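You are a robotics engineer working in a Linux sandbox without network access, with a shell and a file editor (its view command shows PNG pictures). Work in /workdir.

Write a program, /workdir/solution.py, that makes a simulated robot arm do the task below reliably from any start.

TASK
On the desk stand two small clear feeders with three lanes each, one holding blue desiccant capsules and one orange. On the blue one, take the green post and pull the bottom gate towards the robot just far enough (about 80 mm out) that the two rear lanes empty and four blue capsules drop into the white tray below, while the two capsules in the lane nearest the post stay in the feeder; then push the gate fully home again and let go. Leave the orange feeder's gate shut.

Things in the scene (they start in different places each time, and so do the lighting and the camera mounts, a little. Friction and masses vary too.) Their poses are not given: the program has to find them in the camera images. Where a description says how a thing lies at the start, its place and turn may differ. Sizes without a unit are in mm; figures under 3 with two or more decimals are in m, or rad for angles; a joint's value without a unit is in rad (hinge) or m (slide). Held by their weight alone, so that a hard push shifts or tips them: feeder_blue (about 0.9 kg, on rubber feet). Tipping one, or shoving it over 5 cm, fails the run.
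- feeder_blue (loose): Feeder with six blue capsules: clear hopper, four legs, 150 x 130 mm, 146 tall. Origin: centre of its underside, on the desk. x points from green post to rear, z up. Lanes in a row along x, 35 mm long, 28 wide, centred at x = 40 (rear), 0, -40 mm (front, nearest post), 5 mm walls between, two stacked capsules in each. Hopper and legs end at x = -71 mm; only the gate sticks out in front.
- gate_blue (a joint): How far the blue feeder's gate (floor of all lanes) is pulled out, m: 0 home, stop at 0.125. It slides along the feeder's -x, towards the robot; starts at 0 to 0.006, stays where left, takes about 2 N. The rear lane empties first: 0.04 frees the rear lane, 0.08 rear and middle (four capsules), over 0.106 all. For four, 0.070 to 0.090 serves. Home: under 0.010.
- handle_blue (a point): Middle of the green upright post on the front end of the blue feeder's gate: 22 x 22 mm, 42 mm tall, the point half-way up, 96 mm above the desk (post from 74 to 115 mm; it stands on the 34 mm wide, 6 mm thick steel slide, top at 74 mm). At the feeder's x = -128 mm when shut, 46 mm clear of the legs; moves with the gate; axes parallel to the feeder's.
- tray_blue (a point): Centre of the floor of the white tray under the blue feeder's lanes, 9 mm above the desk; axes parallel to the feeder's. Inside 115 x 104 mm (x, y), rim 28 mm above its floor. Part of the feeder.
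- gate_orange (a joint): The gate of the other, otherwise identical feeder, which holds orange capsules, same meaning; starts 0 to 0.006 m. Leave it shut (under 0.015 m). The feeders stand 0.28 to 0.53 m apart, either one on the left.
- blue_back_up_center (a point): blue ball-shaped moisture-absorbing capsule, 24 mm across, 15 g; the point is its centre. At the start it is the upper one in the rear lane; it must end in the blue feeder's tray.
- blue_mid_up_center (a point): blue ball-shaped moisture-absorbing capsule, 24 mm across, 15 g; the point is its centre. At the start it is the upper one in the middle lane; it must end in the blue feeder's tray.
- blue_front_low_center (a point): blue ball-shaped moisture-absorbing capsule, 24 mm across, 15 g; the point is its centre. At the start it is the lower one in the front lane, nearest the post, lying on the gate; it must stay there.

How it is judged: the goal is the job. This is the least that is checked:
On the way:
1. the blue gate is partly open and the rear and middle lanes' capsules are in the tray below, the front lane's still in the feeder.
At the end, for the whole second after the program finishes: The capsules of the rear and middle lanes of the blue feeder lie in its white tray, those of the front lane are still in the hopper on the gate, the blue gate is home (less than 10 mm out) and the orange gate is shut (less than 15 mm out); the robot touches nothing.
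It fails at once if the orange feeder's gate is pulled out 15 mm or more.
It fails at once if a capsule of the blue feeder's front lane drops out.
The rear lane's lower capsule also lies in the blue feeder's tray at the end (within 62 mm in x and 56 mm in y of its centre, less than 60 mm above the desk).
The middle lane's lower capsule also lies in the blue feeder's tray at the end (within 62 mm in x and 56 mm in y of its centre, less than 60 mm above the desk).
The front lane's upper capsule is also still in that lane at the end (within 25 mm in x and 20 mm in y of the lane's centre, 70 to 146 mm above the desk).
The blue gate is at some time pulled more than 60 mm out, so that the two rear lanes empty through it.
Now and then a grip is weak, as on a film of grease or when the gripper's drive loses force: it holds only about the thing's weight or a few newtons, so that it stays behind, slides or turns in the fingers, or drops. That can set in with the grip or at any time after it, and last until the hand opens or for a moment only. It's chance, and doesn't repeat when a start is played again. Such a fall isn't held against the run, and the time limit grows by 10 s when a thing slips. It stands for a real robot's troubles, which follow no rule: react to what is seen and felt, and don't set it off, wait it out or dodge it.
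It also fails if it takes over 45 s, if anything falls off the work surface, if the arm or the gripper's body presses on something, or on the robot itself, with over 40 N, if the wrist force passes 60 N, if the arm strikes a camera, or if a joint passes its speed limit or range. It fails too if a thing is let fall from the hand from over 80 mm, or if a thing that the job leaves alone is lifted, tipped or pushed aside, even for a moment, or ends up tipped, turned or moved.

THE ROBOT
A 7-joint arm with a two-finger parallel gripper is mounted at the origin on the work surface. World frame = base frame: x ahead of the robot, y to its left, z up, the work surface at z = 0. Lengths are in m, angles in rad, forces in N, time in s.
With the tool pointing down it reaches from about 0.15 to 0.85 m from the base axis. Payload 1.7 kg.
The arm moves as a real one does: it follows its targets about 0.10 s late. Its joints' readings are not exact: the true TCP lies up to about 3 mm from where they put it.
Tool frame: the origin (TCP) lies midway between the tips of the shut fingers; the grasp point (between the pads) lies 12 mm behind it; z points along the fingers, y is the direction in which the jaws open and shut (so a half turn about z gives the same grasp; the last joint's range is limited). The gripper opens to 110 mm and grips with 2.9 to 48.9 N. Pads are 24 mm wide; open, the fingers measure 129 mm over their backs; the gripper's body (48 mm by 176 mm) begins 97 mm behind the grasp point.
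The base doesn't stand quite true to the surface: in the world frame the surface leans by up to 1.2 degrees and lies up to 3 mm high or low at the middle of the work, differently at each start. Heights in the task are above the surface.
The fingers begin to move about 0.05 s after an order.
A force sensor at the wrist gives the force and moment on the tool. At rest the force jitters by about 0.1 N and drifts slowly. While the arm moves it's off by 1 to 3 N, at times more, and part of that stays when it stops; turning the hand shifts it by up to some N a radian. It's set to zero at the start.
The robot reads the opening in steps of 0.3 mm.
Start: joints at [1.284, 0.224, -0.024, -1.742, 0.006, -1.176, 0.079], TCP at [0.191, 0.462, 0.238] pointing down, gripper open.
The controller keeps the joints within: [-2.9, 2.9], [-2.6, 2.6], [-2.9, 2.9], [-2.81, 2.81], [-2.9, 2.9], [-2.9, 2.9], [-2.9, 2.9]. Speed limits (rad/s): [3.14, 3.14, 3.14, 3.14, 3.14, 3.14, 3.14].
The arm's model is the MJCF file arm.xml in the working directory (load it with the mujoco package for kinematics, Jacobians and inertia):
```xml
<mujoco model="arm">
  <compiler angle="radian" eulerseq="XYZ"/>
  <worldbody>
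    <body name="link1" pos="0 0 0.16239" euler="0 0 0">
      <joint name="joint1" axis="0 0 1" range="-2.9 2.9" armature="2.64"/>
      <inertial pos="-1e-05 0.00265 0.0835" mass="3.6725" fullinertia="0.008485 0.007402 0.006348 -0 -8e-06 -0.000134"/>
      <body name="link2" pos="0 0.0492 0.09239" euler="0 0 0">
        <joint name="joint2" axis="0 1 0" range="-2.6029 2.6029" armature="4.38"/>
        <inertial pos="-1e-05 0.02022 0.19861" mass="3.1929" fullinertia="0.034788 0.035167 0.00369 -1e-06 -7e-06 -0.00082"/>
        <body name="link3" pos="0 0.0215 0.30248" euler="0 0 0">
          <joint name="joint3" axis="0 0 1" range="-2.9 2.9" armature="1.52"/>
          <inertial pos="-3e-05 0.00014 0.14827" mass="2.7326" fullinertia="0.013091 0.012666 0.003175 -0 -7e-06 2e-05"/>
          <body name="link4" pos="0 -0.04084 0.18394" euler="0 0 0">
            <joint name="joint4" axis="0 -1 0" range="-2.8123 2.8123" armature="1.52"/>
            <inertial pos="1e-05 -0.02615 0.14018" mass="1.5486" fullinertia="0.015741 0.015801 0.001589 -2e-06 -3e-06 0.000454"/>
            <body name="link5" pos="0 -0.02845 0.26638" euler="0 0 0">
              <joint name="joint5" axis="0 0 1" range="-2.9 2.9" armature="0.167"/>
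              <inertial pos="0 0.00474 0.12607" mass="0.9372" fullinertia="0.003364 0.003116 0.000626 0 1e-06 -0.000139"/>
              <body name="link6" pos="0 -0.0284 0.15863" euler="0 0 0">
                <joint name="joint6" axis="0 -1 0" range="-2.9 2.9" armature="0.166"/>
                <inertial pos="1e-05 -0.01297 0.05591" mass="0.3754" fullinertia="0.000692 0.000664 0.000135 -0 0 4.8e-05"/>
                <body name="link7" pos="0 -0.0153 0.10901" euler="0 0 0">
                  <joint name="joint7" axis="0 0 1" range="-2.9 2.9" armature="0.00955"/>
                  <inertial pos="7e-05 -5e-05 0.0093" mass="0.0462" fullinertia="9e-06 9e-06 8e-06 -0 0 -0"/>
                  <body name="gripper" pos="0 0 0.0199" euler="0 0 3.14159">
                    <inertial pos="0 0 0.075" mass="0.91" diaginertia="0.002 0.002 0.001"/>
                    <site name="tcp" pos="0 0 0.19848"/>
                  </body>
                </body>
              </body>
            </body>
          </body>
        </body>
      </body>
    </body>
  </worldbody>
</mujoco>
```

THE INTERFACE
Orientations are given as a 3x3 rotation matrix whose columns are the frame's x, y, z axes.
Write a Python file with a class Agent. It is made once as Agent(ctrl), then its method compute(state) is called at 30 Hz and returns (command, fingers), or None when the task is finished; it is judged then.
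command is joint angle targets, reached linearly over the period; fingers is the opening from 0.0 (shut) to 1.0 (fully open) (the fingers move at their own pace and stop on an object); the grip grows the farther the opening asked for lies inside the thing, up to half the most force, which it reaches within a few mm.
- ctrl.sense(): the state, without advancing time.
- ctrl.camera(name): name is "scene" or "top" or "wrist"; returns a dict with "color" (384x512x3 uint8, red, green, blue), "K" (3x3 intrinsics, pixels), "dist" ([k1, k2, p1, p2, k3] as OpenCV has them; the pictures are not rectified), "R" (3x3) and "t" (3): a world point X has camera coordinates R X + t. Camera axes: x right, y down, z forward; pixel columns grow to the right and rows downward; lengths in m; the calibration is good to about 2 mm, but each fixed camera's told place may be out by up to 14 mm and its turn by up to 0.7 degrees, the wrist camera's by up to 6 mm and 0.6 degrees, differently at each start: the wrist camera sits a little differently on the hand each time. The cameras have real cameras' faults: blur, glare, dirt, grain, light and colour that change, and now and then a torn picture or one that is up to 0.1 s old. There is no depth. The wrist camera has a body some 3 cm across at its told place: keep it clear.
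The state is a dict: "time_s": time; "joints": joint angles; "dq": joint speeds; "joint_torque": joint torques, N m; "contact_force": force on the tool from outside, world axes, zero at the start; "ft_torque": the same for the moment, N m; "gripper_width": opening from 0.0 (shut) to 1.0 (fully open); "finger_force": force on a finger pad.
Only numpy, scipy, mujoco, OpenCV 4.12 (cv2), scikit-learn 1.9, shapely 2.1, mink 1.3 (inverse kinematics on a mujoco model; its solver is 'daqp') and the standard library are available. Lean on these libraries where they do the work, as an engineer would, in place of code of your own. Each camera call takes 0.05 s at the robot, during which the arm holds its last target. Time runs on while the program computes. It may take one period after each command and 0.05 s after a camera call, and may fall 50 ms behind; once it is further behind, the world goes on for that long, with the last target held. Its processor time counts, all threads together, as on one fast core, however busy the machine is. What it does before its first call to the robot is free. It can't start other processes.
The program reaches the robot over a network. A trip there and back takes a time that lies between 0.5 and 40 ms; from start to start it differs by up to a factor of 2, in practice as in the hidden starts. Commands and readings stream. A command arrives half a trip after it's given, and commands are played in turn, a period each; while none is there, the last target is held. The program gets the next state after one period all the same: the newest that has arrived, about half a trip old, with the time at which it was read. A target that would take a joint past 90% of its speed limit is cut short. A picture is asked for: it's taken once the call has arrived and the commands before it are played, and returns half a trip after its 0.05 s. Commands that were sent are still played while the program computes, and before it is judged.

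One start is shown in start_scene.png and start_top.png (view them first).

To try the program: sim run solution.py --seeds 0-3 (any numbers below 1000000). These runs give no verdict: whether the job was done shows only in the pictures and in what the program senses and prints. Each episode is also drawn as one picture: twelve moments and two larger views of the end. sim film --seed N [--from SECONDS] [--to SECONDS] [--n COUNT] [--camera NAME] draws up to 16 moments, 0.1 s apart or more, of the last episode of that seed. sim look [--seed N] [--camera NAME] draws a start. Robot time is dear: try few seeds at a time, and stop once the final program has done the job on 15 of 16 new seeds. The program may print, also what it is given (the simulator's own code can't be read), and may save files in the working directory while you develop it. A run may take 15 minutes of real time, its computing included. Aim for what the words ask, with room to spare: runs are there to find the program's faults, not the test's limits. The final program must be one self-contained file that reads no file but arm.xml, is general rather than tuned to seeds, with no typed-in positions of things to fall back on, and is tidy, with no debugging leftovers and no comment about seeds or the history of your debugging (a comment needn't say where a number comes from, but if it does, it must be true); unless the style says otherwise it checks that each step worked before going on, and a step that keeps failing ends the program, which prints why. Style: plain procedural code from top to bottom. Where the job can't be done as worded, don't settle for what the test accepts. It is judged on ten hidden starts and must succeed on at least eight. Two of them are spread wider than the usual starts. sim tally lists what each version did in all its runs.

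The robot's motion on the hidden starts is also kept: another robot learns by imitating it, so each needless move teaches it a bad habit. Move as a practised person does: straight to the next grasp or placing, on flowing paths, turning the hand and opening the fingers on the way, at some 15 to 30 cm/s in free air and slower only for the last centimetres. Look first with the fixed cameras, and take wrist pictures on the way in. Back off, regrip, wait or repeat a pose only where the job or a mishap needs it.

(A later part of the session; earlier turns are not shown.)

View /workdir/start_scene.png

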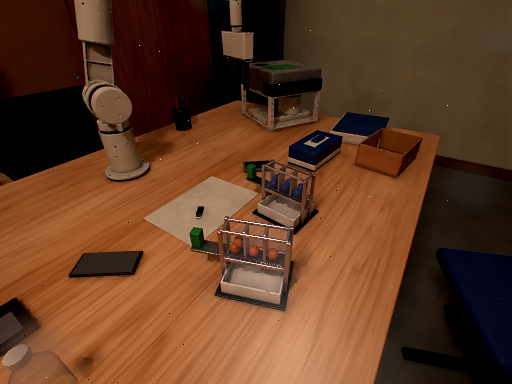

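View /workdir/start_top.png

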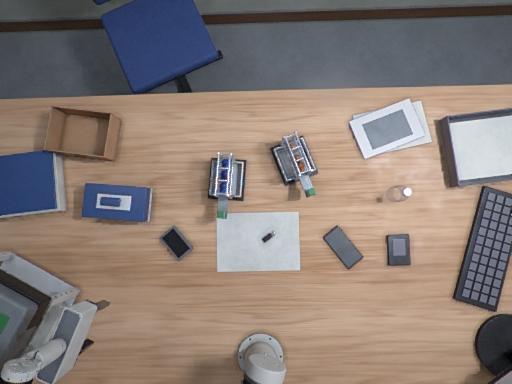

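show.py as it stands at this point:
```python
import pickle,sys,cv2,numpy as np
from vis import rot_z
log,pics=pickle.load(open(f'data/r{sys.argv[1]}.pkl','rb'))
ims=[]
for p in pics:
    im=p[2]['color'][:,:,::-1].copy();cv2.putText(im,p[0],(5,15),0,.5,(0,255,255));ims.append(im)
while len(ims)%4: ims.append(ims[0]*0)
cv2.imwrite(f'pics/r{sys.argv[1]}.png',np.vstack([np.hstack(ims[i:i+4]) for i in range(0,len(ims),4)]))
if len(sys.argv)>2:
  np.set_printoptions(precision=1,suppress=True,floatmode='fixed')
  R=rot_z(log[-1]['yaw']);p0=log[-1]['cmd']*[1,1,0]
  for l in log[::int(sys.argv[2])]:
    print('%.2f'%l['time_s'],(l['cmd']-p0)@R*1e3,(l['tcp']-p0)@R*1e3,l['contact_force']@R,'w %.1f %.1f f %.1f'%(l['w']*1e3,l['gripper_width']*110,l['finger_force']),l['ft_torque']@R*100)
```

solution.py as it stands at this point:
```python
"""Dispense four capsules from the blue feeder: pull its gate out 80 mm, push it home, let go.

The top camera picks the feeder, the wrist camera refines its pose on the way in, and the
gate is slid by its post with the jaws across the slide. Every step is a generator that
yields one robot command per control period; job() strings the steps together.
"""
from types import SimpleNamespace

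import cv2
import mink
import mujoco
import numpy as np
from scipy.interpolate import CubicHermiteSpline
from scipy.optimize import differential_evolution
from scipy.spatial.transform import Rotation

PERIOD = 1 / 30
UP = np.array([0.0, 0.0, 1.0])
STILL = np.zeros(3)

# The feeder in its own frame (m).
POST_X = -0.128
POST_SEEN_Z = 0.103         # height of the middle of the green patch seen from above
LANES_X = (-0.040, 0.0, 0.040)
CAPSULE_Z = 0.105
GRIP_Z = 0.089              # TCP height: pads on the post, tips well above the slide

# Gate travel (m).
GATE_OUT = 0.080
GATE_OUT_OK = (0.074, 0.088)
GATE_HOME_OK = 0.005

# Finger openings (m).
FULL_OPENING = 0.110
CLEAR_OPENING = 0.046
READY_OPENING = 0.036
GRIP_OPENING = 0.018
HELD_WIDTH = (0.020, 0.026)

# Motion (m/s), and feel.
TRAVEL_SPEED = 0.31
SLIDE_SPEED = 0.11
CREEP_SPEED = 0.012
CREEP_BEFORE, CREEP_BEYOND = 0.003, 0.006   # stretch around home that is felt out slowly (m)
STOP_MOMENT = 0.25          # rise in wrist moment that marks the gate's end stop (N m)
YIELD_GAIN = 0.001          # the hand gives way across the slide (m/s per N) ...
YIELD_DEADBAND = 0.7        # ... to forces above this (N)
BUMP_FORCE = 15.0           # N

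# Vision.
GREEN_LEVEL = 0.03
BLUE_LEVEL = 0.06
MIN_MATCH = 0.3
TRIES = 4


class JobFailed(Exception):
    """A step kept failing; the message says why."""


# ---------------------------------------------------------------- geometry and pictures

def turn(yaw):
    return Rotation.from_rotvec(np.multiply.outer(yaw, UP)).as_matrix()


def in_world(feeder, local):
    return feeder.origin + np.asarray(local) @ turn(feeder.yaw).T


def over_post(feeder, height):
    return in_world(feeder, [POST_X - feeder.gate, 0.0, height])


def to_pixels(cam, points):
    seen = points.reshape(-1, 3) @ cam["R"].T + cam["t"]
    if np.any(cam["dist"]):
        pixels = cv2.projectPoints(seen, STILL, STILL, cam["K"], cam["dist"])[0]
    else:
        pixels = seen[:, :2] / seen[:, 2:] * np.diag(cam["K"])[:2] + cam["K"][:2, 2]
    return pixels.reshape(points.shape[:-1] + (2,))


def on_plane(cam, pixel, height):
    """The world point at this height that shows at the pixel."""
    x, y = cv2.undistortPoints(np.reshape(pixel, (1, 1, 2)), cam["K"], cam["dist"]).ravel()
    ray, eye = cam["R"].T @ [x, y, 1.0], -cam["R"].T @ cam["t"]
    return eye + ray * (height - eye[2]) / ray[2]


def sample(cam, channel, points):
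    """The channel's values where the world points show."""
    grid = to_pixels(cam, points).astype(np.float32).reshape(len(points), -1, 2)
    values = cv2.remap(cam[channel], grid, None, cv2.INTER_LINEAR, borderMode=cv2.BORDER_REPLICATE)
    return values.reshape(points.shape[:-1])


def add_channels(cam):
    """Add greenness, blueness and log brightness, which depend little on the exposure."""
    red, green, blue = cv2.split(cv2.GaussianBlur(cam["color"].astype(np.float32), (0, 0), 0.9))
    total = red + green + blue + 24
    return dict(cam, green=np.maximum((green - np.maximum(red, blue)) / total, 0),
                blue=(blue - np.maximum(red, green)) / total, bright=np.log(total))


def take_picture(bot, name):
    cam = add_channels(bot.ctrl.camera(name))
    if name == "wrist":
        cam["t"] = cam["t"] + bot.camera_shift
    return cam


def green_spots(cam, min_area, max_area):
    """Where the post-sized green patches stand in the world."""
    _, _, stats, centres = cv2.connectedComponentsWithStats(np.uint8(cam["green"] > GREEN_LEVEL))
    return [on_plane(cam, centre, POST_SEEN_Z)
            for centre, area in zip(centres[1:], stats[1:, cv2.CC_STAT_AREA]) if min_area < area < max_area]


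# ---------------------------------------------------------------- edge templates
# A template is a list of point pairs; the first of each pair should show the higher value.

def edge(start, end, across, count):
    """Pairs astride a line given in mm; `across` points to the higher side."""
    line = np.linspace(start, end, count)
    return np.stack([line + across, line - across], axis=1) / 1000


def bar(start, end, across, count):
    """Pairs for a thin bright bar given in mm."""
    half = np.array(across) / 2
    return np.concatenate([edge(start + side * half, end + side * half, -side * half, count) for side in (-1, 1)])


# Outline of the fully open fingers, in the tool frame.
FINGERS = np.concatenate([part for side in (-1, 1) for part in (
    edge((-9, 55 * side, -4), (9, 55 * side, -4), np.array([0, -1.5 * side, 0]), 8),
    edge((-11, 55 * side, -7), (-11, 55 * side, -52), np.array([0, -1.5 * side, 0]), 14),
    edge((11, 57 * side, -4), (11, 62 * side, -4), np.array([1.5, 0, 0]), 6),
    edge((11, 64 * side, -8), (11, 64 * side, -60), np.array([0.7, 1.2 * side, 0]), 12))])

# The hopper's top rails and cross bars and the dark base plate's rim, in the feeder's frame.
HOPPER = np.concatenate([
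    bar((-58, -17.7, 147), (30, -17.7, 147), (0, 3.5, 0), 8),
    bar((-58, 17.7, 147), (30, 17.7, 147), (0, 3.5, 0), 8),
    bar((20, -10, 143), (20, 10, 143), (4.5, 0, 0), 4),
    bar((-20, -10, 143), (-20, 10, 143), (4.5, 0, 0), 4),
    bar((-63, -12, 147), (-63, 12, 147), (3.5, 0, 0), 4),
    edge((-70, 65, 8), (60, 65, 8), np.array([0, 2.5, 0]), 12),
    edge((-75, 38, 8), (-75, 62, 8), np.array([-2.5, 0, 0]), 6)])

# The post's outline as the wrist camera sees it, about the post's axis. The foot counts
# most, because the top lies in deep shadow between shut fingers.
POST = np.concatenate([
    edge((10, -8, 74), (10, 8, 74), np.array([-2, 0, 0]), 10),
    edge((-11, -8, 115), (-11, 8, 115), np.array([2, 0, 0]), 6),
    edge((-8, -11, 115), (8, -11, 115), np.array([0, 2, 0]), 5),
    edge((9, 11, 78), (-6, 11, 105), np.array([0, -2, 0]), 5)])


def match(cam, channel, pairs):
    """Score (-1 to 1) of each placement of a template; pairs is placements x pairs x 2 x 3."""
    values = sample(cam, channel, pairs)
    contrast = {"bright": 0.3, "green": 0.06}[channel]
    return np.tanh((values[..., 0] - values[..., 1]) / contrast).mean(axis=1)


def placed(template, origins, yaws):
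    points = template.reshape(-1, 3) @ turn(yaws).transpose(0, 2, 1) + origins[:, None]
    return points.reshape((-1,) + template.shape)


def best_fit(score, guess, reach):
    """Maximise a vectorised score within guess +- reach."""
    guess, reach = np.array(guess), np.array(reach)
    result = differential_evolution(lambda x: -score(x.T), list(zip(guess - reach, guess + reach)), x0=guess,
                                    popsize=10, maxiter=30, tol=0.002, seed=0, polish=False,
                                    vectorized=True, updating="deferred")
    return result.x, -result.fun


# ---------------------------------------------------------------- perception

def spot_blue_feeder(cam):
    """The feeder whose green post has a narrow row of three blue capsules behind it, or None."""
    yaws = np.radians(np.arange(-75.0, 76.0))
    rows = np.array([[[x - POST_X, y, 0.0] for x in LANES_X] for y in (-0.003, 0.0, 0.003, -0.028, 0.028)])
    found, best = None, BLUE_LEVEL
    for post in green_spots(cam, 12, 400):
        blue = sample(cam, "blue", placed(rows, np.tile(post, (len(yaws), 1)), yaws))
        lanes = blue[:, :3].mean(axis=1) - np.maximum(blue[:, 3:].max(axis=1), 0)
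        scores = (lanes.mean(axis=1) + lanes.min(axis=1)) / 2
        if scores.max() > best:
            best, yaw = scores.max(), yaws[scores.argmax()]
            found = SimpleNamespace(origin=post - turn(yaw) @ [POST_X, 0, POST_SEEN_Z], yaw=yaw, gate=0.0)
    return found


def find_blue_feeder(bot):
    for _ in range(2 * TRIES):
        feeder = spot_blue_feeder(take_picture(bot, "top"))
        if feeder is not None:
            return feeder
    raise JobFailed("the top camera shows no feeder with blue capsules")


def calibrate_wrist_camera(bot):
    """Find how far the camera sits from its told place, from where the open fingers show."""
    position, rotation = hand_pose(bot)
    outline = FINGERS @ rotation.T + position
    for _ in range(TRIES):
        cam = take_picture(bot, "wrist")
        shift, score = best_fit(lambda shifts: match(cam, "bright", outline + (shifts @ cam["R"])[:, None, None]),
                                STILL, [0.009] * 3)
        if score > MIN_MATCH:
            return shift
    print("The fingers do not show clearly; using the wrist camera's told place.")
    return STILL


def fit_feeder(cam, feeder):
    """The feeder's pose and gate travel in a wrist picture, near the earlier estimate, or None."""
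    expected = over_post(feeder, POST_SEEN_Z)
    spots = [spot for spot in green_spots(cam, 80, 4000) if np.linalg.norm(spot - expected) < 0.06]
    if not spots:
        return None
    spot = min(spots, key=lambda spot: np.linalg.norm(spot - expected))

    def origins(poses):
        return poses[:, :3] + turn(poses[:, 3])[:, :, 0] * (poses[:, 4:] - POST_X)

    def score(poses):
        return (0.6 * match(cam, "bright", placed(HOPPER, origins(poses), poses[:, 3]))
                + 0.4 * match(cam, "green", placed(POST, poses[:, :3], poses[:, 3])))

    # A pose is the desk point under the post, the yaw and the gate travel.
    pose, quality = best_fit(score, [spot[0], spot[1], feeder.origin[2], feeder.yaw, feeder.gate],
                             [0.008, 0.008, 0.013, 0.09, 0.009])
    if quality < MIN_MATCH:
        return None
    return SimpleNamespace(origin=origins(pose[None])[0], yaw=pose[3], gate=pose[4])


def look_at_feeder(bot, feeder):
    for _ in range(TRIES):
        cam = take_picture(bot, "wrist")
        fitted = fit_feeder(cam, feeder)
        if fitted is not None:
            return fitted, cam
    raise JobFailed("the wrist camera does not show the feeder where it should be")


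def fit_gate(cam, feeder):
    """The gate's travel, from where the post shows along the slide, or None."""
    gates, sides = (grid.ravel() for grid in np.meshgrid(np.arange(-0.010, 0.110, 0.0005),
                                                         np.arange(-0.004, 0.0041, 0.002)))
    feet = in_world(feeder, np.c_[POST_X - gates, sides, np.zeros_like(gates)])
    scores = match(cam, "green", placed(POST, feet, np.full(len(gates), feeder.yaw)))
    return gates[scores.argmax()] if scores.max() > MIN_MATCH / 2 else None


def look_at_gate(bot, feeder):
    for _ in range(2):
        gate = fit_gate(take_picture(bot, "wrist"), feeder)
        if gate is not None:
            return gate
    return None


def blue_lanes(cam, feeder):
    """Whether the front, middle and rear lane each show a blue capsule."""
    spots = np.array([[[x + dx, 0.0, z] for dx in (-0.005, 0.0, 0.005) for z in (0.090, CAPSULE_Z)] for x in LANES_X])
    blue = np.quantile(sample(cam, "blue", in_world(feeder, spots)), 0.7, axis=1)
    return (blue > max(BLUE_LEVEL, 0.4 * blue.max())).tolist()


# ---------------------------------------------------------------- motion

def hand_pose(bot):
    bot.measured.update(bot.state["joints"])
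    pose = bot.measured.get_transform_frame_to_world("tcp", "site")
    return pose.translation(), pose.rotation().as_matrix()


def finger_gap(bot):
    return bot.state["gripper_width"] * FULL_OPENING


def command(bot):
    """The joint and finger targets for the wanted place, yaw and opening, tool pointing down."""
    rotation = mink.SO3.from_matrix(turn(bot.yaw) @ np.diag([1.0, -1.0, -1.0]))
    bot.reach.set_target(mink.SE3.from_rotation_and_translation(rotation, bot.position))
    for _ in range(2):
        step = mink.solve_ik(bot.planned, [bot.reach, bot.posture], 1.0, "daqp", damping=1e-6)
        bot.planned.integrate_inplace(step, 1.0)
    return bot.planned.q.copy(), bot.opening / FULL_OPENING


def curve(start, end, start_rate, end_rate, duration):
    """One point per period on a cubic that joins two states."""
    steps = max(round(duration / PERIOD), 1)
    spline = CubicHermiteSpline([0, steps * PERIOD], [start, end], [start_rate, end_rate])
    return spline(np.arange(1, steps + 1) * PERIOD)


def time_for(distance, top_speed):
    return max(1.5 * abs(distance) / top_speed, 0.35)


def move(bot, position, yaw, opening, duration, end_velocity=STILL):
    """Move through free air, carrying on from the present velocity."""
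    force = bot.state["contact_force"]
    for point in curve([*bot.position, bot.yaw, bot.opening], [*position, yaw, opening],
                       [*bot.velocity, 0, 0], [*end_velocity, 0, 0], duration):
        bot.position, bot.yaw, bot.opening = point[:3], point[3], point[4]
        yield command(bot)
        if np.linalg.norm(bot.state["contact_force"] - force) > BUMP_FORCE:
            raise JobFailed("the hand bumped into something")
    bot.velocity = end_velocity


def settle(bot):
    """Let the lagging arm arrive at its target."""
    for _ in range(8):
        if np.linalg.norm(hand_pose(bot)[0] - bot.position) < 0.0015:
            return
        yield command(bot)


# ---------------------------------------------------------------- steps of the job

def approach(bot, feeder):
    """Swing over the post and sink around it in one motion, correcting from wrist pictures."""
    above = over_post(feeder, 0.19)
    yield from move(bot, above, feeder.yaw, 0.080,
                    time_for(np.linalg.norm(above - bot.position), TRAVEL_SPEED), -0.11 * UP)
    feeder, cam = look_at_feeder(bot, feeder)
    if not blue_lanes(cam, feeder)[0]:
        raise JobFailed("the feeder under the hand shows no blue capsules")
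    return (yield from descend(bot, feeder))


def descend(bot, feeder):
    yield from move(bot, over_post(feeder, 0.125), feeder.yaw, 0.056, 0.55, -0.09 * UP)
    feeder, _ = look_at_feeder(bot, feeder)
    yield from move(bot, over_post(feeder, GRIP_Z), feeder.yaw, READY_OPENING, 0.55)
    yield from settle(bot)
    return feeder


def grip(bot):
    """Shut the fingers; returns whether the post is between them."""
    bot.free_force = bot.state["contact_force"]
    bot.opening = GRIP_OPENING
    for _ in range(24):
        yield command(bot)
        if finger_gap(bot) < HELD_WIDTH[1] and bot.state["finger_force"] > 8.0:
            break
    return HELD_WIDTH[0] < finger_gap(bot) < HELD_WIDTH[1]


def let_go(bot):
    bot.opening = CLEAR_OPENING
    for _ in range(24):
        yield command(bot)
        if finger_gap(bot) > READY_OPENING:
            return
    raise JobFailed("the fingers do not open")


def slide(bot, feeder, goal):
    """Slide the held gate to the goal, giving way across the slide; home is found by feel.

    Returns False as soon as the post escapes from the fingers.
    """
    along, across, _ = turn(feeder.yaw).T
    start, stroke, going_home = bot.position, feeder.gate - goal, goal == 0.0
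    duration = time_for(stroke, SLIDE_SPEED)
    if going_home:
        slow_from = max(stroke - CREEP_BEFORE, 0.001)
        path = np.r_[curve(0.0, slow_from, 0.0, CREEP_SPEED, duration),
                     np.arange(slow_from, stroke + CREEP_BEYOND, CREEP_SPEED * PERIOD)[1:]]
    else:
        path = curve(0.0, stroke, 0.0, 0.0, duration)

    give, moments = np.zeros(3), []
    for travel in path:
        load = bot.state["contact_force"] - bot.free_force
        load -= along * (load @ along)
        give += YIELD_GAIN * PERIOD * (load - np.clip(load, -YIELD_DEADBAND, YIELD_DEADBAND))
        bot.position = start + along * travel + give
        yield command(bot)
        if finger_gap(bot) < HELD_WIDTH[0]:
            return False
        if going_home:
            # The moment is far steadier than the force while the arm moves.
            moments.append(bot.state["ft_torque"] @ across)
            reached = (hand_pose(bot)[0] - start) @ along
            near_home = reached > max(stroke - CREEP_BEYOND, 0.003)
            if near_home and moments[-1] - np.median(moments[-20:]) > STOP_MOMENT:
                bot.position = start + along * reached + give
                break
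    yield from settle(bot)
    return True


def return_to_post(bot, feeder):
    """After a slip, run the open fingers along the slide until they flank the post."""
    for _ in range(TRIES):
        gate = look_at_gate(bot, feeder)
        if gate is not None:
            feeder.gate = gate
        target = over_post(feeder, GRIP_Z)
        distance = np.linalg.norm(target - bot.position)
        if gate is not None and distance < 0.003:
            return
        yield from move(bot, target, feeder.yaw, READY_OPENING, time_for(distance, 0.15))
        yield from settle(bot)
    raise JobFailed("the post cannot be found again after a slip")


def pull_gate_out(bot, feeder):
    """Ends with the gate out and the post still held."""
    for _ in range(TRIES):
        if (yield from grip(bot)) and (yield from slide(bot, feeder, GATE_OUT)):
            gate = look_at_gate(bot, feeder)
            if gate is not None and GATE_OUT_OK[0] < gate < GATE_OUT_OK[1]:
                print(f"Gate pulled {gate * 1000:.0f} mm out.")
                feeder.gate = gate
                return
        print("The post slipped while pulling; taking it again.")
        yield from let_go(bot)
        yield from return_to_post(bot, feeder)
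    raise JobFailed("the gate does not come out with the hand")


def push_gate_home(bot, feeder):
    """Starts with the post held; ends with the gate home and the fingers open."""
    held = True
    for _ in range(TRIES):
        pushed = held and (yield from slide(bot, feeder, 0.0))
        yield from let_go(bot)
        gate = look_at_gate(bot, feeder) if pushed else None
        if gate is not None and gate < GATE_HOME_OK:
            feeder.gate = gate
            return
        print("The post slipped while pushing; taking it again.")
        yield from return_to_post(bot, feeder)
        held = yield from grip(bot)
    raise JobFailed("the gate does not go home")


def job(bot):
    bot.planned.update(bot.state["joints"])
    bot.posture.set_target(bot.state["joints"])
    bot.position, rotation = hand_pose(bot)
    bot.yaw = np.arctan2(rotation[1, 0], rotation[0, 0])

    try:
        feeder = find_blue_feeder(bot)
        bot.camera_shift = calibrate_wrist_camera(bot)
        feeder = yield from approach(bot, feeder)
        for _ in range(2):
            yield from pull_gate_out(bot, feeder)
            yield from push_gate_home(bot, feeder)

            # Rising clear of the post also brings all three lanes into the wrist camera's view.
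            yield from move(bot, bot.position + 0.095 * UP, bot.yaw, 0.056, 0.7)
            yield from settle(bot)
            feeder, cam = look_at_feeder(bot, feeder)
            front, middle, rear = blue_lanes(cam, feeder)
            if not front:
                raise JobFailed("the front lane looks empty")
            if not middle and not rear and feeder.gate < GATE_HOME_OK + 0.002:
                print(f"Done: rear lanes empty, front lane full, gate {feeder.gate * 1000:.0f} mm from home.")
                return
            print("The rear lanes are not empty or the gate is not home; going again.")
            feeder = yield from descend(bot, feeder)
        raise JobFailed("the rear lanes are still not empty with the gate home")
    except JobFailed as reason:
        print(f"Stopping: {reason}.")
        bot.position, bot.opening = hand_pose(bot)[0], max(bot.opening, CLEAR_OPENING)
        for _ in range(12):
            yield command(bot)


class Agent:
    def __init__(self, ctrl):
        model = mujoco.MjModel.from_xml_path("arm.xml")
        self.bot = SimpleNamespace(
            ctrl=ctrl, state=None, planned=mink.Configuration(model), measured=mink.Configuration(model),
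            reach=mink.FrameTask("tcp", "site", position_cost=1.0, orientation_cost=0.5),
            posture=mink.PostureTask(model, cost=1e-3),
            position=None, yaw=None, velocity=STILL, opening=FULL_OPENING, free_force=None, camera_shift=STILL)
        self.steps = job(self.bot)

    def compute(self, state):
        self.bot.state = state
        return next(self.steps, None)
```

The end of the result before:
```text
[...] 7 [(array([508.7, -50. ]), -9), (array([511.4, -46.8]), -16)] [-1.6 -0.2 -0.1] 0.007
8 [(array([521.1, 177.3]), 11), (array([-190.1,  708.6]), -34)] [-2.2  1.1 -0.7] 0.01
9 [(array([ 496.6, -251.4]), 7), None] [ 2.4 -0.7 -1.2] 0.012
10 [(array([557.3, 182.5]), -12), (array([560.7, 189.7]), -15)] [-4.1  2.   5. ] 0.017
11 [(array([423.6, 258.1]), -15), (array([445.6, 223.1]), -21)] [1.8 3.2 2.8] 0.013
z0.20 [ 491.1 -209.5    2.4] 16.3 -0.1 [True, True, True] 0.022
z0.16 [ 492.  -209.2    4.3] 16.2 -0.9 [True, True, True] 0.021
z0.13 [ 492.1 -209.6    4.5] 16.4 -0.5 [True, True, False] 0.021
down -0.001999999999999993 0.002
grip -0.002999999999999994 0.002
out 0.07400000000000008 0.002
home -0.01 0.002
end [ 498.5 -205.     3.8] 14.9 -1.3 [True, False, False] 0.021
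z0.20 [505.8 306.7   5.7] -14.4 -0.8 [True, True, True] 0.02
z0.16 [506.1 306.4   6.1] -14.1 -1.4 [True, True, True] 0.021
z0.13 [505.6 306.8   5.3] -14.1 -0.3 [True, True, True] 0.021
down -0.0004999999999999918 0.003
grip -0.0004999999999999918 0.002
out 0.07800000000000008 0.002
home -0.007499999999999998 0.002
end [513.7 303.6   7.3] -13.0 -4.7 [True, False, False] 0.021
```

```bash
cd /workdir; sed -i 's/popsize=10, maxiter=30/popsize=12, maxiter=45/' solution.py; cat solution.py wrap.txt > dev.py; sim run dev.py --seeds 0-3; python3 show.py 3 2
```

```text
seed 0: ran (9.29 s)
  peaks (forces smoothed over 0.04 s; joint_speed as a share of its limit): {'wrist_N': 3.57, 'joint_speed': 0.18}
  printed:
      fit [ 1.9  2.6 -0.3] d [ 1.9  2.6 -0.3] q 0.75 8ms
      fit [511.3 313.7  10.4 -16.    2.8] d [ 3.7  0.7 10.4 -0.   2.8] q 0.51 32ms
      fit [513.9 313.   13.1 -16.   -0.9] d [ 6.6  0.4  2.7  0.  -3.7] q 0.48 28ms
      gate 77.0
    Gate pulled 77 mm out.
      gate -4.0
      fit [515.5 313.2  12.1 -16.   -2.2] d [ 4.7  0.3 -1.   0.   1.8] q 0.48 41ms
    Done: rear lanes empty, front lane full, gate -2 mm from home.
    log 3
seed 1: ran (10.93 s)
  peaks (forces smoothed over 0.04 s; joint_speed as a share of its limit): {'wrist_N': 4.92, 'joint_speed': 0.26}
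  printed:
      fit [-4.   1.7 -0.9] d [-4.   1.7 -0.9] q 0.91 8ms
      fit [ 4.911e+02 -2.093e+02  2.700e+00  1.620e+01 -2.000e-01] d [ 1.3  0.9  2.7  1.2 -0.2] q 0.60 36ms
      fit [ 492.3 -209.6    3.3   16.4   -1. ] d [ 0.9  1.   0.6  0.1 -0.8] q 0.65 32ms
      gate 79.5
    Gate pulled 80 mm out.
      gate -3.5
      fit [ 493.6 -208.4    3.9   16.6   -1.6] d [1.1 1.1 0.6 0.3 1.9] q 0.60 31ms
    Done: rear lanes empty, front lane full, gate -2 mm from home.
    log 4
seed 2: ran (9.02 s)
  peaks (forces smoothed over 0.04 s; joint_speed as a share of its limit): {'wrist_N': 3.98, 'joint_speed': 0.16}
  printed:
      fit [0.7 3.3 1.9] d [0.7 3.3 1.9] q 0.76 8ms
      fit [506.4 306.2   6.2 -14.2  -1.3] d [ 5.3  0.9  6.2 -1.2 -1.3] q 0.50 28ms
      fit [ 5.055e+02  3.074e+02  5.100e+00 -1.440e+01 -1.000e-01] d [ 1.9  2.1 -1.1 -0.2  1.2] q 0.48 32ms
      gate 81.0
    Gate pulled 81 mm out.
      gate -3.5
      fit [508.  306.9   5.8 -14.3  -2.5] d [4.7 0.6 0.7 0.1 1. ] q 0.49 36ms
    Done: rear lanes empty, front lane full, gate -2 mm from home.
    log 2
seed 3: ran (10.8 s)
  peaks (forces smoothed over 0.04 s; joint_speed as a share of its limit): {'wrist_N': 5.66, 'joint_speed': 0.23}
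  printed:
      fit [ 0.1 -0.5 -3. ] d [ 0.1 -0.5 -3. ] q 0.86 8ms
      fit [ 466.2 -127.7    1.2    3.4   -2.7] d [-0.6  0.3  1.2  0.4 -2.7] q 0.66 28ms
      fit [ 466.5 -127.9   -0.8    3.4   -2.2] d [-1.8 -0.3 -2.   0.   0.5] q 0.72 28ms
      gate 77.0
    Gate pulled 77 mm out.
      gate -3.5
      fit [ 4.666e+02 -1.272e+02  4.000e-01  3.200e+00 -3.100e+00] d [-1.3 -0.3  1.1 -0.2  0.4] q 0.68 34ms
    Done: rear lanes empty, front lane full, gate -3 mm from home.
    log 5
seed 0 drawn, picture: /workdir/pics/film_18_0.png
seed 1 drawn, picture: /workdir/pics/film_18_1.png
seed 2 drawn, picture: /workdir/pics/film_18_2.png
seed 3 drawn, picture: /workdir/pics/film_18_3.png
4 run
0.00 [-353.3   54.4  238.2] [-353.7   54.5  238.2] [0.0 0.0 0.0] w 110.0 110.0 f 0.0 [-0.2 -0.2 -0.3]
0.23 [-350.4   54.1  238.4] [-353.7   54.5  238.2] [ 0.2  0.1 -0.1] w 109.7 110.0 f 0.0 [-1.2  0.3  0.2]
0.29 [-344.7   53.4  238.6] [-353.7   54.5  238.3] [ 0.3 -0.2 -0.1] w 109.2 110.0 f 0.0 [-0.3 -0.1 -0.1]
0.36 [-336.5   52.5  238.9] [-352.8   54.3  238.3] [-1.3  0.8  0.4] w 108.6 109.7 f 0.0 [ 1.0  4.8 -0.1]
0.42 [-326.0   51.3  239.2] [-348.9   53.5  238.4] [-1.5 -0.4  1.0] w 107.7 109.4 f 0.0 [-0.2  6.2 -0.2]
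0.49 [-313.5   49.8  239.5] [-341.7   52.7  238.9] [-0.0  0.6  0.5] w 106.7 108.8 f 0.0 [-0.1  4.2  0.2]
0.56 [-299.1   48.1  239.8] [-331.9   51.8  239.5] [-1.0  1.2 -1.1] w 105.5 107.9 f 0.0 [1.3 2.0 0.2]
0.62 [-283.2   46.3  240.0] [-320.1   50.6  239.9] [-1.0  0.5 -0.9] w 104.2 106.9 f 0.0 [-0.9 -0.1  0.8]
0.69 [-266.0   44.3  240.1] [-306.5   49.0  240.1] [-0.6  0.4 -0.1] w 102.7 105.7 f 0.0 [-0.0 -1.2 -1.2]
0.76 [-247.7   42.2  240.1] [-291.4   47.3  240.3] [-0.9 -2.6  1.7] w 101.2 104.5 f 0.0 [-0.1 -3.6 -1.5]
0.82 [-228.4   39.9  239.9] [-274.9   45.3  240.5] [ 0.6 -1.2  0.4] w 99.6 103.2 f 0.0 [-0.5 -6.4 -1.6]
0.89 [-208.6   37.6  239.6] [-257.1   43.2  240.6] [ 2.1 -1.8 -1.5] w 98.0 101.7 f 0.0 [ 0.3 -6.9 -1.5]
0.96 [-188.3   35.3  239.0] [-238.4   41.1  240.5] [ 1.8 -2.4 -0.3] w 96.3 100.1 f 0.0 [ -1.9 -10.1  -2.3]
1.02 [-167.8   32.9  238.2] [-218.9   38.8  240.3] [5.9 1.4 0.0] w 94.6 98.6 f 0.0 [ -2.2 -12.7  -2.9]
1.09 [-147.5   30.5  237.1] [-198.8   36.4  239.8] [ 3.9 -0.9  0.1] w 92.9 96.7 f 0.0 [ -3.4 -13.8  -3.5]
1.16 [-127.4   28.2  235.6] [-178.4   34.0  239.1] [ 5.6 -0.5 -0.2] w 91.2 95.2 f 0.0 [ -4.4 -16.0  -3.7]
1.23 [-107.8   25.9  233.9] [-157.9   31.6  238.2] [ 5.9 -1.0 -0.1] w 89.6 93.3 f 0.0 [ -6.0 -19.1  -5.2]
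1.29 [-89.0  23.7 231.7] [-137.6   29.2  236.9] [ 4.5 -3.2 -0.1] w 88.0 91.8 f 0.0 [ -7.4 -19.7  -5.4]
1.36 [-71.1  21.7 229.1] [-117.7   26.8  235.3] [ 5.5  0.5 -1.6] w 86.6 90.2 f 0.0 [ -8.7 -21.5  -5.9]
1.43 [-54.5  19.7 226.1] [-98.4  24.5 233.3] [ 7.2 -3.6 -2.4] w 85.2 88.7 f 0.0 [-10.2 -23.2  -6.9]
1.49 [-39.4  18.0 222.6] [-80.0  22.3 231.0] [ 7.5 -2.2  0.5] w 83.9 87.2 f 0.0 [-12.7 -25.2  -7.3]
1.56 [-26.0  16.4 218.6] [-62.7  20.2 228.2] [ 6.1 -3.3  0.6] w 82.8 85.6 f 0.0 [-14.0 -26.0  -7.0]
1.62 [-14.4  15.1 214.1] [-46.7  18.3 224.9] [ 7.6 -3.0  1.8] w 81.8 84.4 f 0.0 [-14.8 -27.5  -8.2]
1.69 [ -5.0  14.0 209.0] [-32.2  16.5 221.1] [ 8.3 -5.2 -0.6] w 81.1 83.1 f 0.0 [-16.2 -28.4  -7.8]
1.76 [  1.9  13.2 203.3] [-19.8  14.6 216.9] [ 7.6 -4.6 -0.9] w 80.5 82.2 f 0.0 [-18.1 -29.1  -8.5]
1.82 [  6.3  12.7 197.0] [ -9.3  13.2 212.0] [ 8.2 -5.1  0.4] w 80.1 81.3 f 0.0 [-19.4 -30.2  -8.7]
1.89 [  7.8  12.5 190.0] [ -0.9  12.3 206.6] [ 9.7 -5.3  0.5] w 80.0 80.7 f 0.0 [-19.2 -31.2  -9.2]
2.05 [  7.3  12.0 182.7] [  8.1  12.3 192.6] [ 9.4 -5.4 -0.6] w 79.0 80.0 f 0.0 [-18.5 -31.7 -10.2]
2.12 [  5.8  10.6 175.5] [  8.0  12.2 189.9] [ 7.5 -6.1  0.7] w 76.2 80.0 f 0.0 [-21.1 -25.2  -9.7]
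2.18 [  3.8   8.7 168.4] [  8.3  12.6 186.7] [ 7.5 -5.6  0.5] w 72.4 79.1 f 0.0 [-17.6 -29.0  -9.0]
2.25 [  1.5   6.5 161.4] [  7.4  11.8 180.4] [ 8.7 -5.6  1.2] w 68.0 77.0 f 0.0 [-18.0 -29.7  -9.3]
2.32 [ -0.8   4.3 154.6] [  5.3   9.7 172.7] [ 7.4 -4.7  1.5] w 63.6 73.9 f 0.0 [-19.4 -28.1  -8.2]
2.38 [ -2.8   2.4 147.9] [  2.7   7.4 165.1] [ 7.8 -6.7 -0.7] w 59.8 69.5 f 0.0 [-19.9 -27.1  -9.5]
2.45 [ -4.2   1.0 141.6] [  0.3   5.1 158.0] [ 7.7 -5.2 -0.4] w 57.0 65.2 f 0.0 [-20.5 -26.7  -8.7]
2.52 [ -4.8   0.5 135.4] [ -1.9   3.2 151.3] [ 7.5 -6.5 -0.3] w 56.0 61.2 f 0.0 [-20.4 -26.9  -9.2]
2.68 [ -4.6   0.5 129.4] [ -5.2   0.3 136.7] [ 7.8 -6.0 -1.3] w 55.1 56.2 f 0.0 [-21.7 -26.6  -8.6]
2.75 [ -4.3   0.5 123.5] [ -5.2   0.2 134.8] [ 7.9 -5.7 -0.3] w 52.9 55.9 f 0.0 [-22.3 -26.4  -9.6]
2.82 [ -3.9   0.5 117.9] [ -4.5   1.2 132.4] [ 8.4 -5.6  0.5] w 49.7 55.3 f 0.0 [-19.3 -28.5  -9.9]
2.88 [ -3.4   0.6 112.8] [ -4.2   1.5 127.4] [ 8.3 -6.5  0.5] w 46.0 53.5 f 0.0 [-18.9 -27.2  -8.9]
2.95 [ -2.9   0.6 108.4] [ -4.1   0.9 121.3] [ 8.5 -5.6  0.4] w 42.3 50.7 f 0.0 [-19.2 -26.0 -10.2]
3.02 [ -2.5   0.6 105.1] [ -3.5   0.2 115.6] [ 7.9 -7.7  1.0] w 39.1 47.3 f 0.0 [-21.3 -26.3  -9.7]
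3.08 [ -2.2   0.6 102.9] [ -3.1   0.1 110.6] [ 8.4 -4.9  0.4] w 36.9 43.6 f 0.0 [-19.9 -27.0  -8.9]
3.15 [ -2.1   0.6 102.1] [ -2.7   0.2 106.6] [ 8.3 -5.8 -0.6] w 36.0 40.2 f 0.0 [-21.1 -26.4  -8.8]
3.22 [ -2.1   0.6 102.1] [ -2.4   0.3 103.8] [ 8.1 -6.5  0.2] w 36.0 37.7 f 0.0 [-20.1 -26.9  -9.6]
3.28 [ -2.1   0.6 102.1] [ -2.2   0.3 102.3] [ 8.1 -6.0 -0.2] w 18.0 36.5 f 0.0 [-19.4 -27.0  -8.3]
3.35 [ -2.1   0.6 102.1] [ -2.0   0.4 102.1] [ 8.0 -6.1  0.3] w 18.0 35.8 f 0.0 [-20.2 -27.0  -8.6]
3.42 [ -2.1   0.6 102.1] [ -2.0   0.4 102.0] [ 8.0 -5.9  0.1] w 18.0 29.7 f 0.0 [-20.5 -28.6  -8.6]
3.48 [ -2.3   0.6 102.1] [ -2.0   0.3 102.0] [ 7.2 -6.8  1.6] w 18.0 21.9 f 24.6 [-46.1  -9.0 -37.1]
3.55 [ -4.0   0.6 102.3] [ -2.0   0.3 102.0] [ 7.2 -7.2  2.4] w 18.0 21.9 f 24.4 [-35.8  -9.5 -32.1]
3.62 [ -7.1   0.6 102.4] [ -2.0   0.3 102.0] [ 7.2 -6.8  2.5] w 18.0 21.9 f 24.4 [-32.6 -15.4 -30.4]
3.68 [-11.5   0.5 102.5] [ -2.2   0.3 102.0] [10.5 -7.5  2.4] w 18.0 21.9 f 24.4 [-50.3 -71.3 -27.4]
3.75 [-16.9   0.5 102.6] [ -4.2   0.3 102.0] [10.5 -6.6  1.8] w 18.0 21.9 f 24.4 [-32.9 -69.6 -25.3]
3.82 [-23.1   0.5 102.6] [ -8.0   0.3 102.0] [11.5 -5.6  0.9] w 18.0 21.9 f 24.4 [-17.7 -73.1 -27.3]
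3.88 [-29.8   0.5 102.6] [-13.3   0.4 102.0] [11.1 -5.8  0.2] w 18.0 21.9 f 24.4 [-15.4 -73.6 -30.4]
3.95 [-37.0   0.5 102.6] [-19.6   0.5 102.1] [10.4 -5.1 -0.9] w 18.0 21.9 f 24.4 [-12.9 -75.0 -31.9]
4.02 [-44.4   0.5 102.6] [-26.4   0.5 102.1] [ 9.8 -5.1 -0.4] w 18.0 21.9 f 24.4 [-12.7 -74.8 -29.6]
4.08 [-51.6   0.5 102.6] [-33.7   0.5 102.2] [10.8 -6.8 -1.0] w 18.0 21.9 f 24.4 [-13.5 -72.6 -29.6]
4.15 [-58.7   0.5 102.5] [-41.0   0.5 102.2] [10.8 -6.8 -2.1] w 18.0 21.9 f 24.4 [-15.1 -73.8 -27.3]
4.22 [-65.2   0.5 102.5] [-48.4   0.5 102.2] [10.8 -6.7 -1.3] w 18.0 21.9 f 24.4 [-12.9 -73.4 -26.0]
4.28 [-71.0   0.5 102.4] [-55.6   0.6 102.3] [10.2 -5.7 -2.0] w 18.0 21.9 f 24.4 [-12.9 -73.0 -27.3]
4.35 [-75.9   0.5 102.3] [-62.4   0.7 102.3] [10.4 -6.4 -2.7] w 18.0 21.9 f 24.4 [-15.7 -70.8 -25.8]
4.42 [-79.7   0.5 102.2] [-68.5   0.7 102.3] [ 8.9 -5.6 -1.8] w 18.0 21.9 f 24.4 [-13.7 -68.7 -25.2]
4.48 [-82.1   0.5 102.1] [-73.8   0.7 102.3] [ 9.5 -5.3 -2.0] w 18.0 21.9 f 24.4 [-14.8 -64.5 -25.2]
4.55 [-83.0   0.6 102.0] [-78.1   0.8 102.3] [10.1 -4.7 -1.7] w 18.0 21.9 f 24.4 [-16.6 -65.2 -25.2]
4.62 [-83.0   0.6 102.0] [-81.1   0.8 102.3] [ 9.6 -6.0 -0.7] w 18.0 21.9 f 24.4 [-16.2 -63.1 -25.0]
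4.78 [-82.2   0.6 102.0] [-83.0   0.8 102.3] [ 9.1 -5.8  0.4] w 18.0 21.9 f 24.4 [-18.2 -52.0 -20.6]
4.84 [-80.0   0.6 102.0] [-83.0   0.8 102.3] [ 9.3 -5.5  0.4] w 18.0 21.9 f 24.4 [-18.2 -54.9 -20.2]
4.91 [-76.5   0.6 102.0] [-83.0   0.8 102.3] [ 8.2 -5.1  0.9] w 18.0 21.9 f 24.4 [ -9.8 -25.8 -17.3]
4.97 [-72.0   0.6 102.0] [-82.3   0.7 102.3] [ 6.1 -4.9 -0.1] w 18.0 21.9 f 24.4 [ -3.3   4.5 -13.0]
5.04 [-66.7   0.6 102.0] [-79.7   0.5 102.4] [ 5.9 -5.5 -0.5] w 18.0 21.9 f 24.4 [-6.6  4.5 -9.5]
5.11 [-60.7   0.6 102.0] [-75.7   0.5 102.3] [ 5.1 -6.2 -0.2] w 18.0 21.9 f 24.4 [-22.3   6.4  -9.1]
5.17 [-54.2   0.6 102.0] [-70.4   0.5 102.3] [ 6.0 -7.7  0.2] w 18.0 21.9 f 24.4 [-26.3   7.0  -5.5]
5.24 [-47.6   0.5 102.1] [-64.3   0.4 102.2] [ 6.6 -7.2  1.7] w 18.0 21.9 f 24.4 [-27.4   9.7  -3.8]
5.31 [-40.8   0.5 102.1] [-57.7   0.4 102.2] [ 6.6 -7.2  0.7] w 18.0 21.9 f 24.4 [-28.6  10.3  -2.5]
5.38 [-34.2   0.5 102.1] [-50.9   0.3 102.2] [ 5.8 -6.2  1.8] w 18.0 21.9 f 24.4 [-28.8  11.9  -0.3]
5.44 [-28.0   0.5 102.2] [-44.1   0.2 102.1] [ 5.6 -6.6  2.2] w 18.0 21.9 f 24.4 [-31.1  12.6  -0.3]
5.51 [-22.3   0.5 102.3] [-37.4   0.2 102.1] [ 5.9 -7.7  2.3] w 18.0 21.9 f 24.4 [-31.9  11.3   0.5]
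5.58 [-17.4   0.5 102.4] [-30.9   0.1 102.1] [ 5.7 -7.0  2.2] w 18.0 21.9 f 24.4 [-34.2  11.1   1.3]
5.64 [-13.3   0.5 102.4] [-25.0   0.0 102.1] [ 5.5 -7.3  1.2] w 18.0 21.9 f 24.4 [-33.9  11.5   1.5]
5.71 [-10.5   0.4 102.5] [-19.7  -0.0 102.1] [ 7.0 -8.0  1.4] w 18.0 21.9 f 24.4 [-37.1   9.5   1.6]
5.78 [ -8.9   0.4 102.5] [-15.3  -0.1 102.1] [ 6.8 -7.9  0.7] w 18.0 21.9 f 24.4 [-37.2   8.6   2.0]
5.84 [ -8.1   0.3 102.5] [-11.8  -0.1 102.1] [ 7.2 -7.7 -0.4] w 18.0 21.9 f 24.4 [-38.1   7.2   1.8]
5.91 [ -7.3   0.3 102.5] [ -9.6  -0.1 102.1] [ 6.9 -7.3 -0.4] w 18.0 21.9 f 24.4 [-36.0   5.9  -0.4]
5.97 [ -6.5   0.3 102.5] [ -8.6  -0.0 102.1] [ 6.7 -7.4 -0.6] w 18.0 21.9 f 24.4 [-38.6   5.0  -4.8]
6.04 [ -5.7   0.2 102.5] [ -8.0  -0.1 102.1] [ 6.7 -7.4 -1.2] w 18.0 21.9 f 24.4 [-40.4   5.3  -8.1]
6.11 [ -4.9   0.2 102.4] [ -7.3   0.0 102.1] [ 6.4 -7.1 -1.7] w 18.0 21.9 f 24.4 [-39.8   5.7 -12.8]
6.17 [ -4.1   0.2 102.3] [ -6.6   0.1 102.1] [ 6.2 -7.4 -1.7] w 18.0 21.9 f 24.4 [-40.8   4.4 -16.8]
6.24 [ -3.2   0.2 102.2] [ -5.7   0.1 102.1] [ 6.0 -7.3 -2.2] w 18.0 21.9 f 24.4 [-42.3   5.9 -19.4]
6.31 [ -2.4   0.1 102.1] [ -4.8   0.1 102.1] [ 6.0 -7.7 -2.3] w 18.0 21.9 f 24.4 [-42.3   6.6 -18.4]
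6.38 [ -1.6   0.1 102.0] [ -3.9   0.1 102.1] [ 6.6 -7.2 -2.3] w 18.0 21.9 f 24.4 [-41.8   6.6 -18.9]
6.44 [ -0.8   0.0 101.9] [ -3.0   0.1 102.1] [ 6.1 -7.3 -2.0] w 18.0 21.9 f 24.4 [-43.7   6.9 -19.0]
6.51 [  0.0   0.0 101.9] [ -2.1   0.0 102.1] [ 5.7 -7.8 -1.6] w 18.0 21.9 f 24.4 [-44.0   6.5 -19.3]
6.58 [  0.0   0.0 101.9] [ -1.2   0.0 102.1] [ 6.1 -7.6 -1.3] w 46.0 21.9 f 24.4 [-44.5   7.4 -19.9]
6.64 [  0.0   0.0 101.9] [ -0.3   0.0 102.1] [ 6.7 -7.4 -0.7] w 46.0 21.9 f 24.4 [-45.0   6.7 -17.8]
6.71 [  0.0   0.0 101.9] [  0.4   0.2 102.2] [ 8.0 -6.1  0.1] w 46.0 24.4 f 0.0 [-22.5 -25.8  -9.0]
6.78 [  0.0   0.0 101.9] [  0.8   0.5 102.5] [ 8.0 -6.0  0.0] w 46.0 33.1 f 0.0 [-18.9 -26.1  -9.4]
6.93 [  0.0   0.0 104.3] [  0.8   0.5 102.5] [ 7.9 -5.8  0.1] w 46.3 45.4 f 0.0 [-20.3 -26.3  -8.7]
7.00 [  0.0   0.0 110.9] [  0.8   0.5 102.5] [ 7.8 -5.6 -0.0] w 47.0 45.7 f 0.0 [-20.3 -26.6  -9.9]
7.07 [  0.0   0.0 120.7] [  0.4   0.1 102.7] [ 7.9 -5.9 -0.4] w 48.0 46.0 f 0.0 [-18.2 -26.2  -8.7]
7.13 [  0.0   0.0 132.7] [ -0.5  -0.8 105.8] [ 7.3 -5.9 -0.2] w 49.2 46.7 f 0.0 [-20.4 -25.7  -8.4]
7.20 [  0.0   0.0 146.0] [ -0.8  -0.7 113.6] [ 7.5 -6.2 -0.6] w 50.6 47.6 f 0.0 [-19.4 -26.9  -8.9]
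7.27 [  0.0   0.0 159.5] [ -0.7  -0.0 125.0] [ 6.9 -5.2 -0.9] w 52.1 48.8 f 0.0 [-18.9 -26.6  -9.5]
7.33 [  0.0   0.0 172.3] [ -0.3   0.3 138.2] [ 9.0 -6.2 -0.3] w 53.4 50.1 f 0.0 [-20.4 -27.8  -8.7]
7.40 [  0.0   0.0 183.3] [ -0.1   0.5 151.9] [ 7.5 -5.3  1.5] w 54.6 51.6 f 0.0 [-19.0 -26.6  -9.7]
7.47 [  0.0   0.0 191.6] [  0.1   0.6 165.3] [ 6.8 -5.1  0.2] w 55.4 52.8 f 0.0 [-20.2 -27.7  -9.8]
7.53 [  0.0   0.0 196.3] [  0.2   0.8 177.5] [ 8.0 -5.1  0.1] w 55.9 54.1 f 0.0 [-19.2 -26.7  -9.7]
7.60 [  0.0   0.0 196.9] [  0.3   1.0 187.6] [ 7.9 -5.6 -0.0] w 56.0 55.0 f 0.0 [-19.7 -28.2  -9.7]
7.67 [  0.0   0.0 196.9] [  0.3   1.1 194.3] [ 7.3 -5.9 -0.0] w 56.0 55.6 f 0.0 [-20.5 -27.4  -9.7]
```

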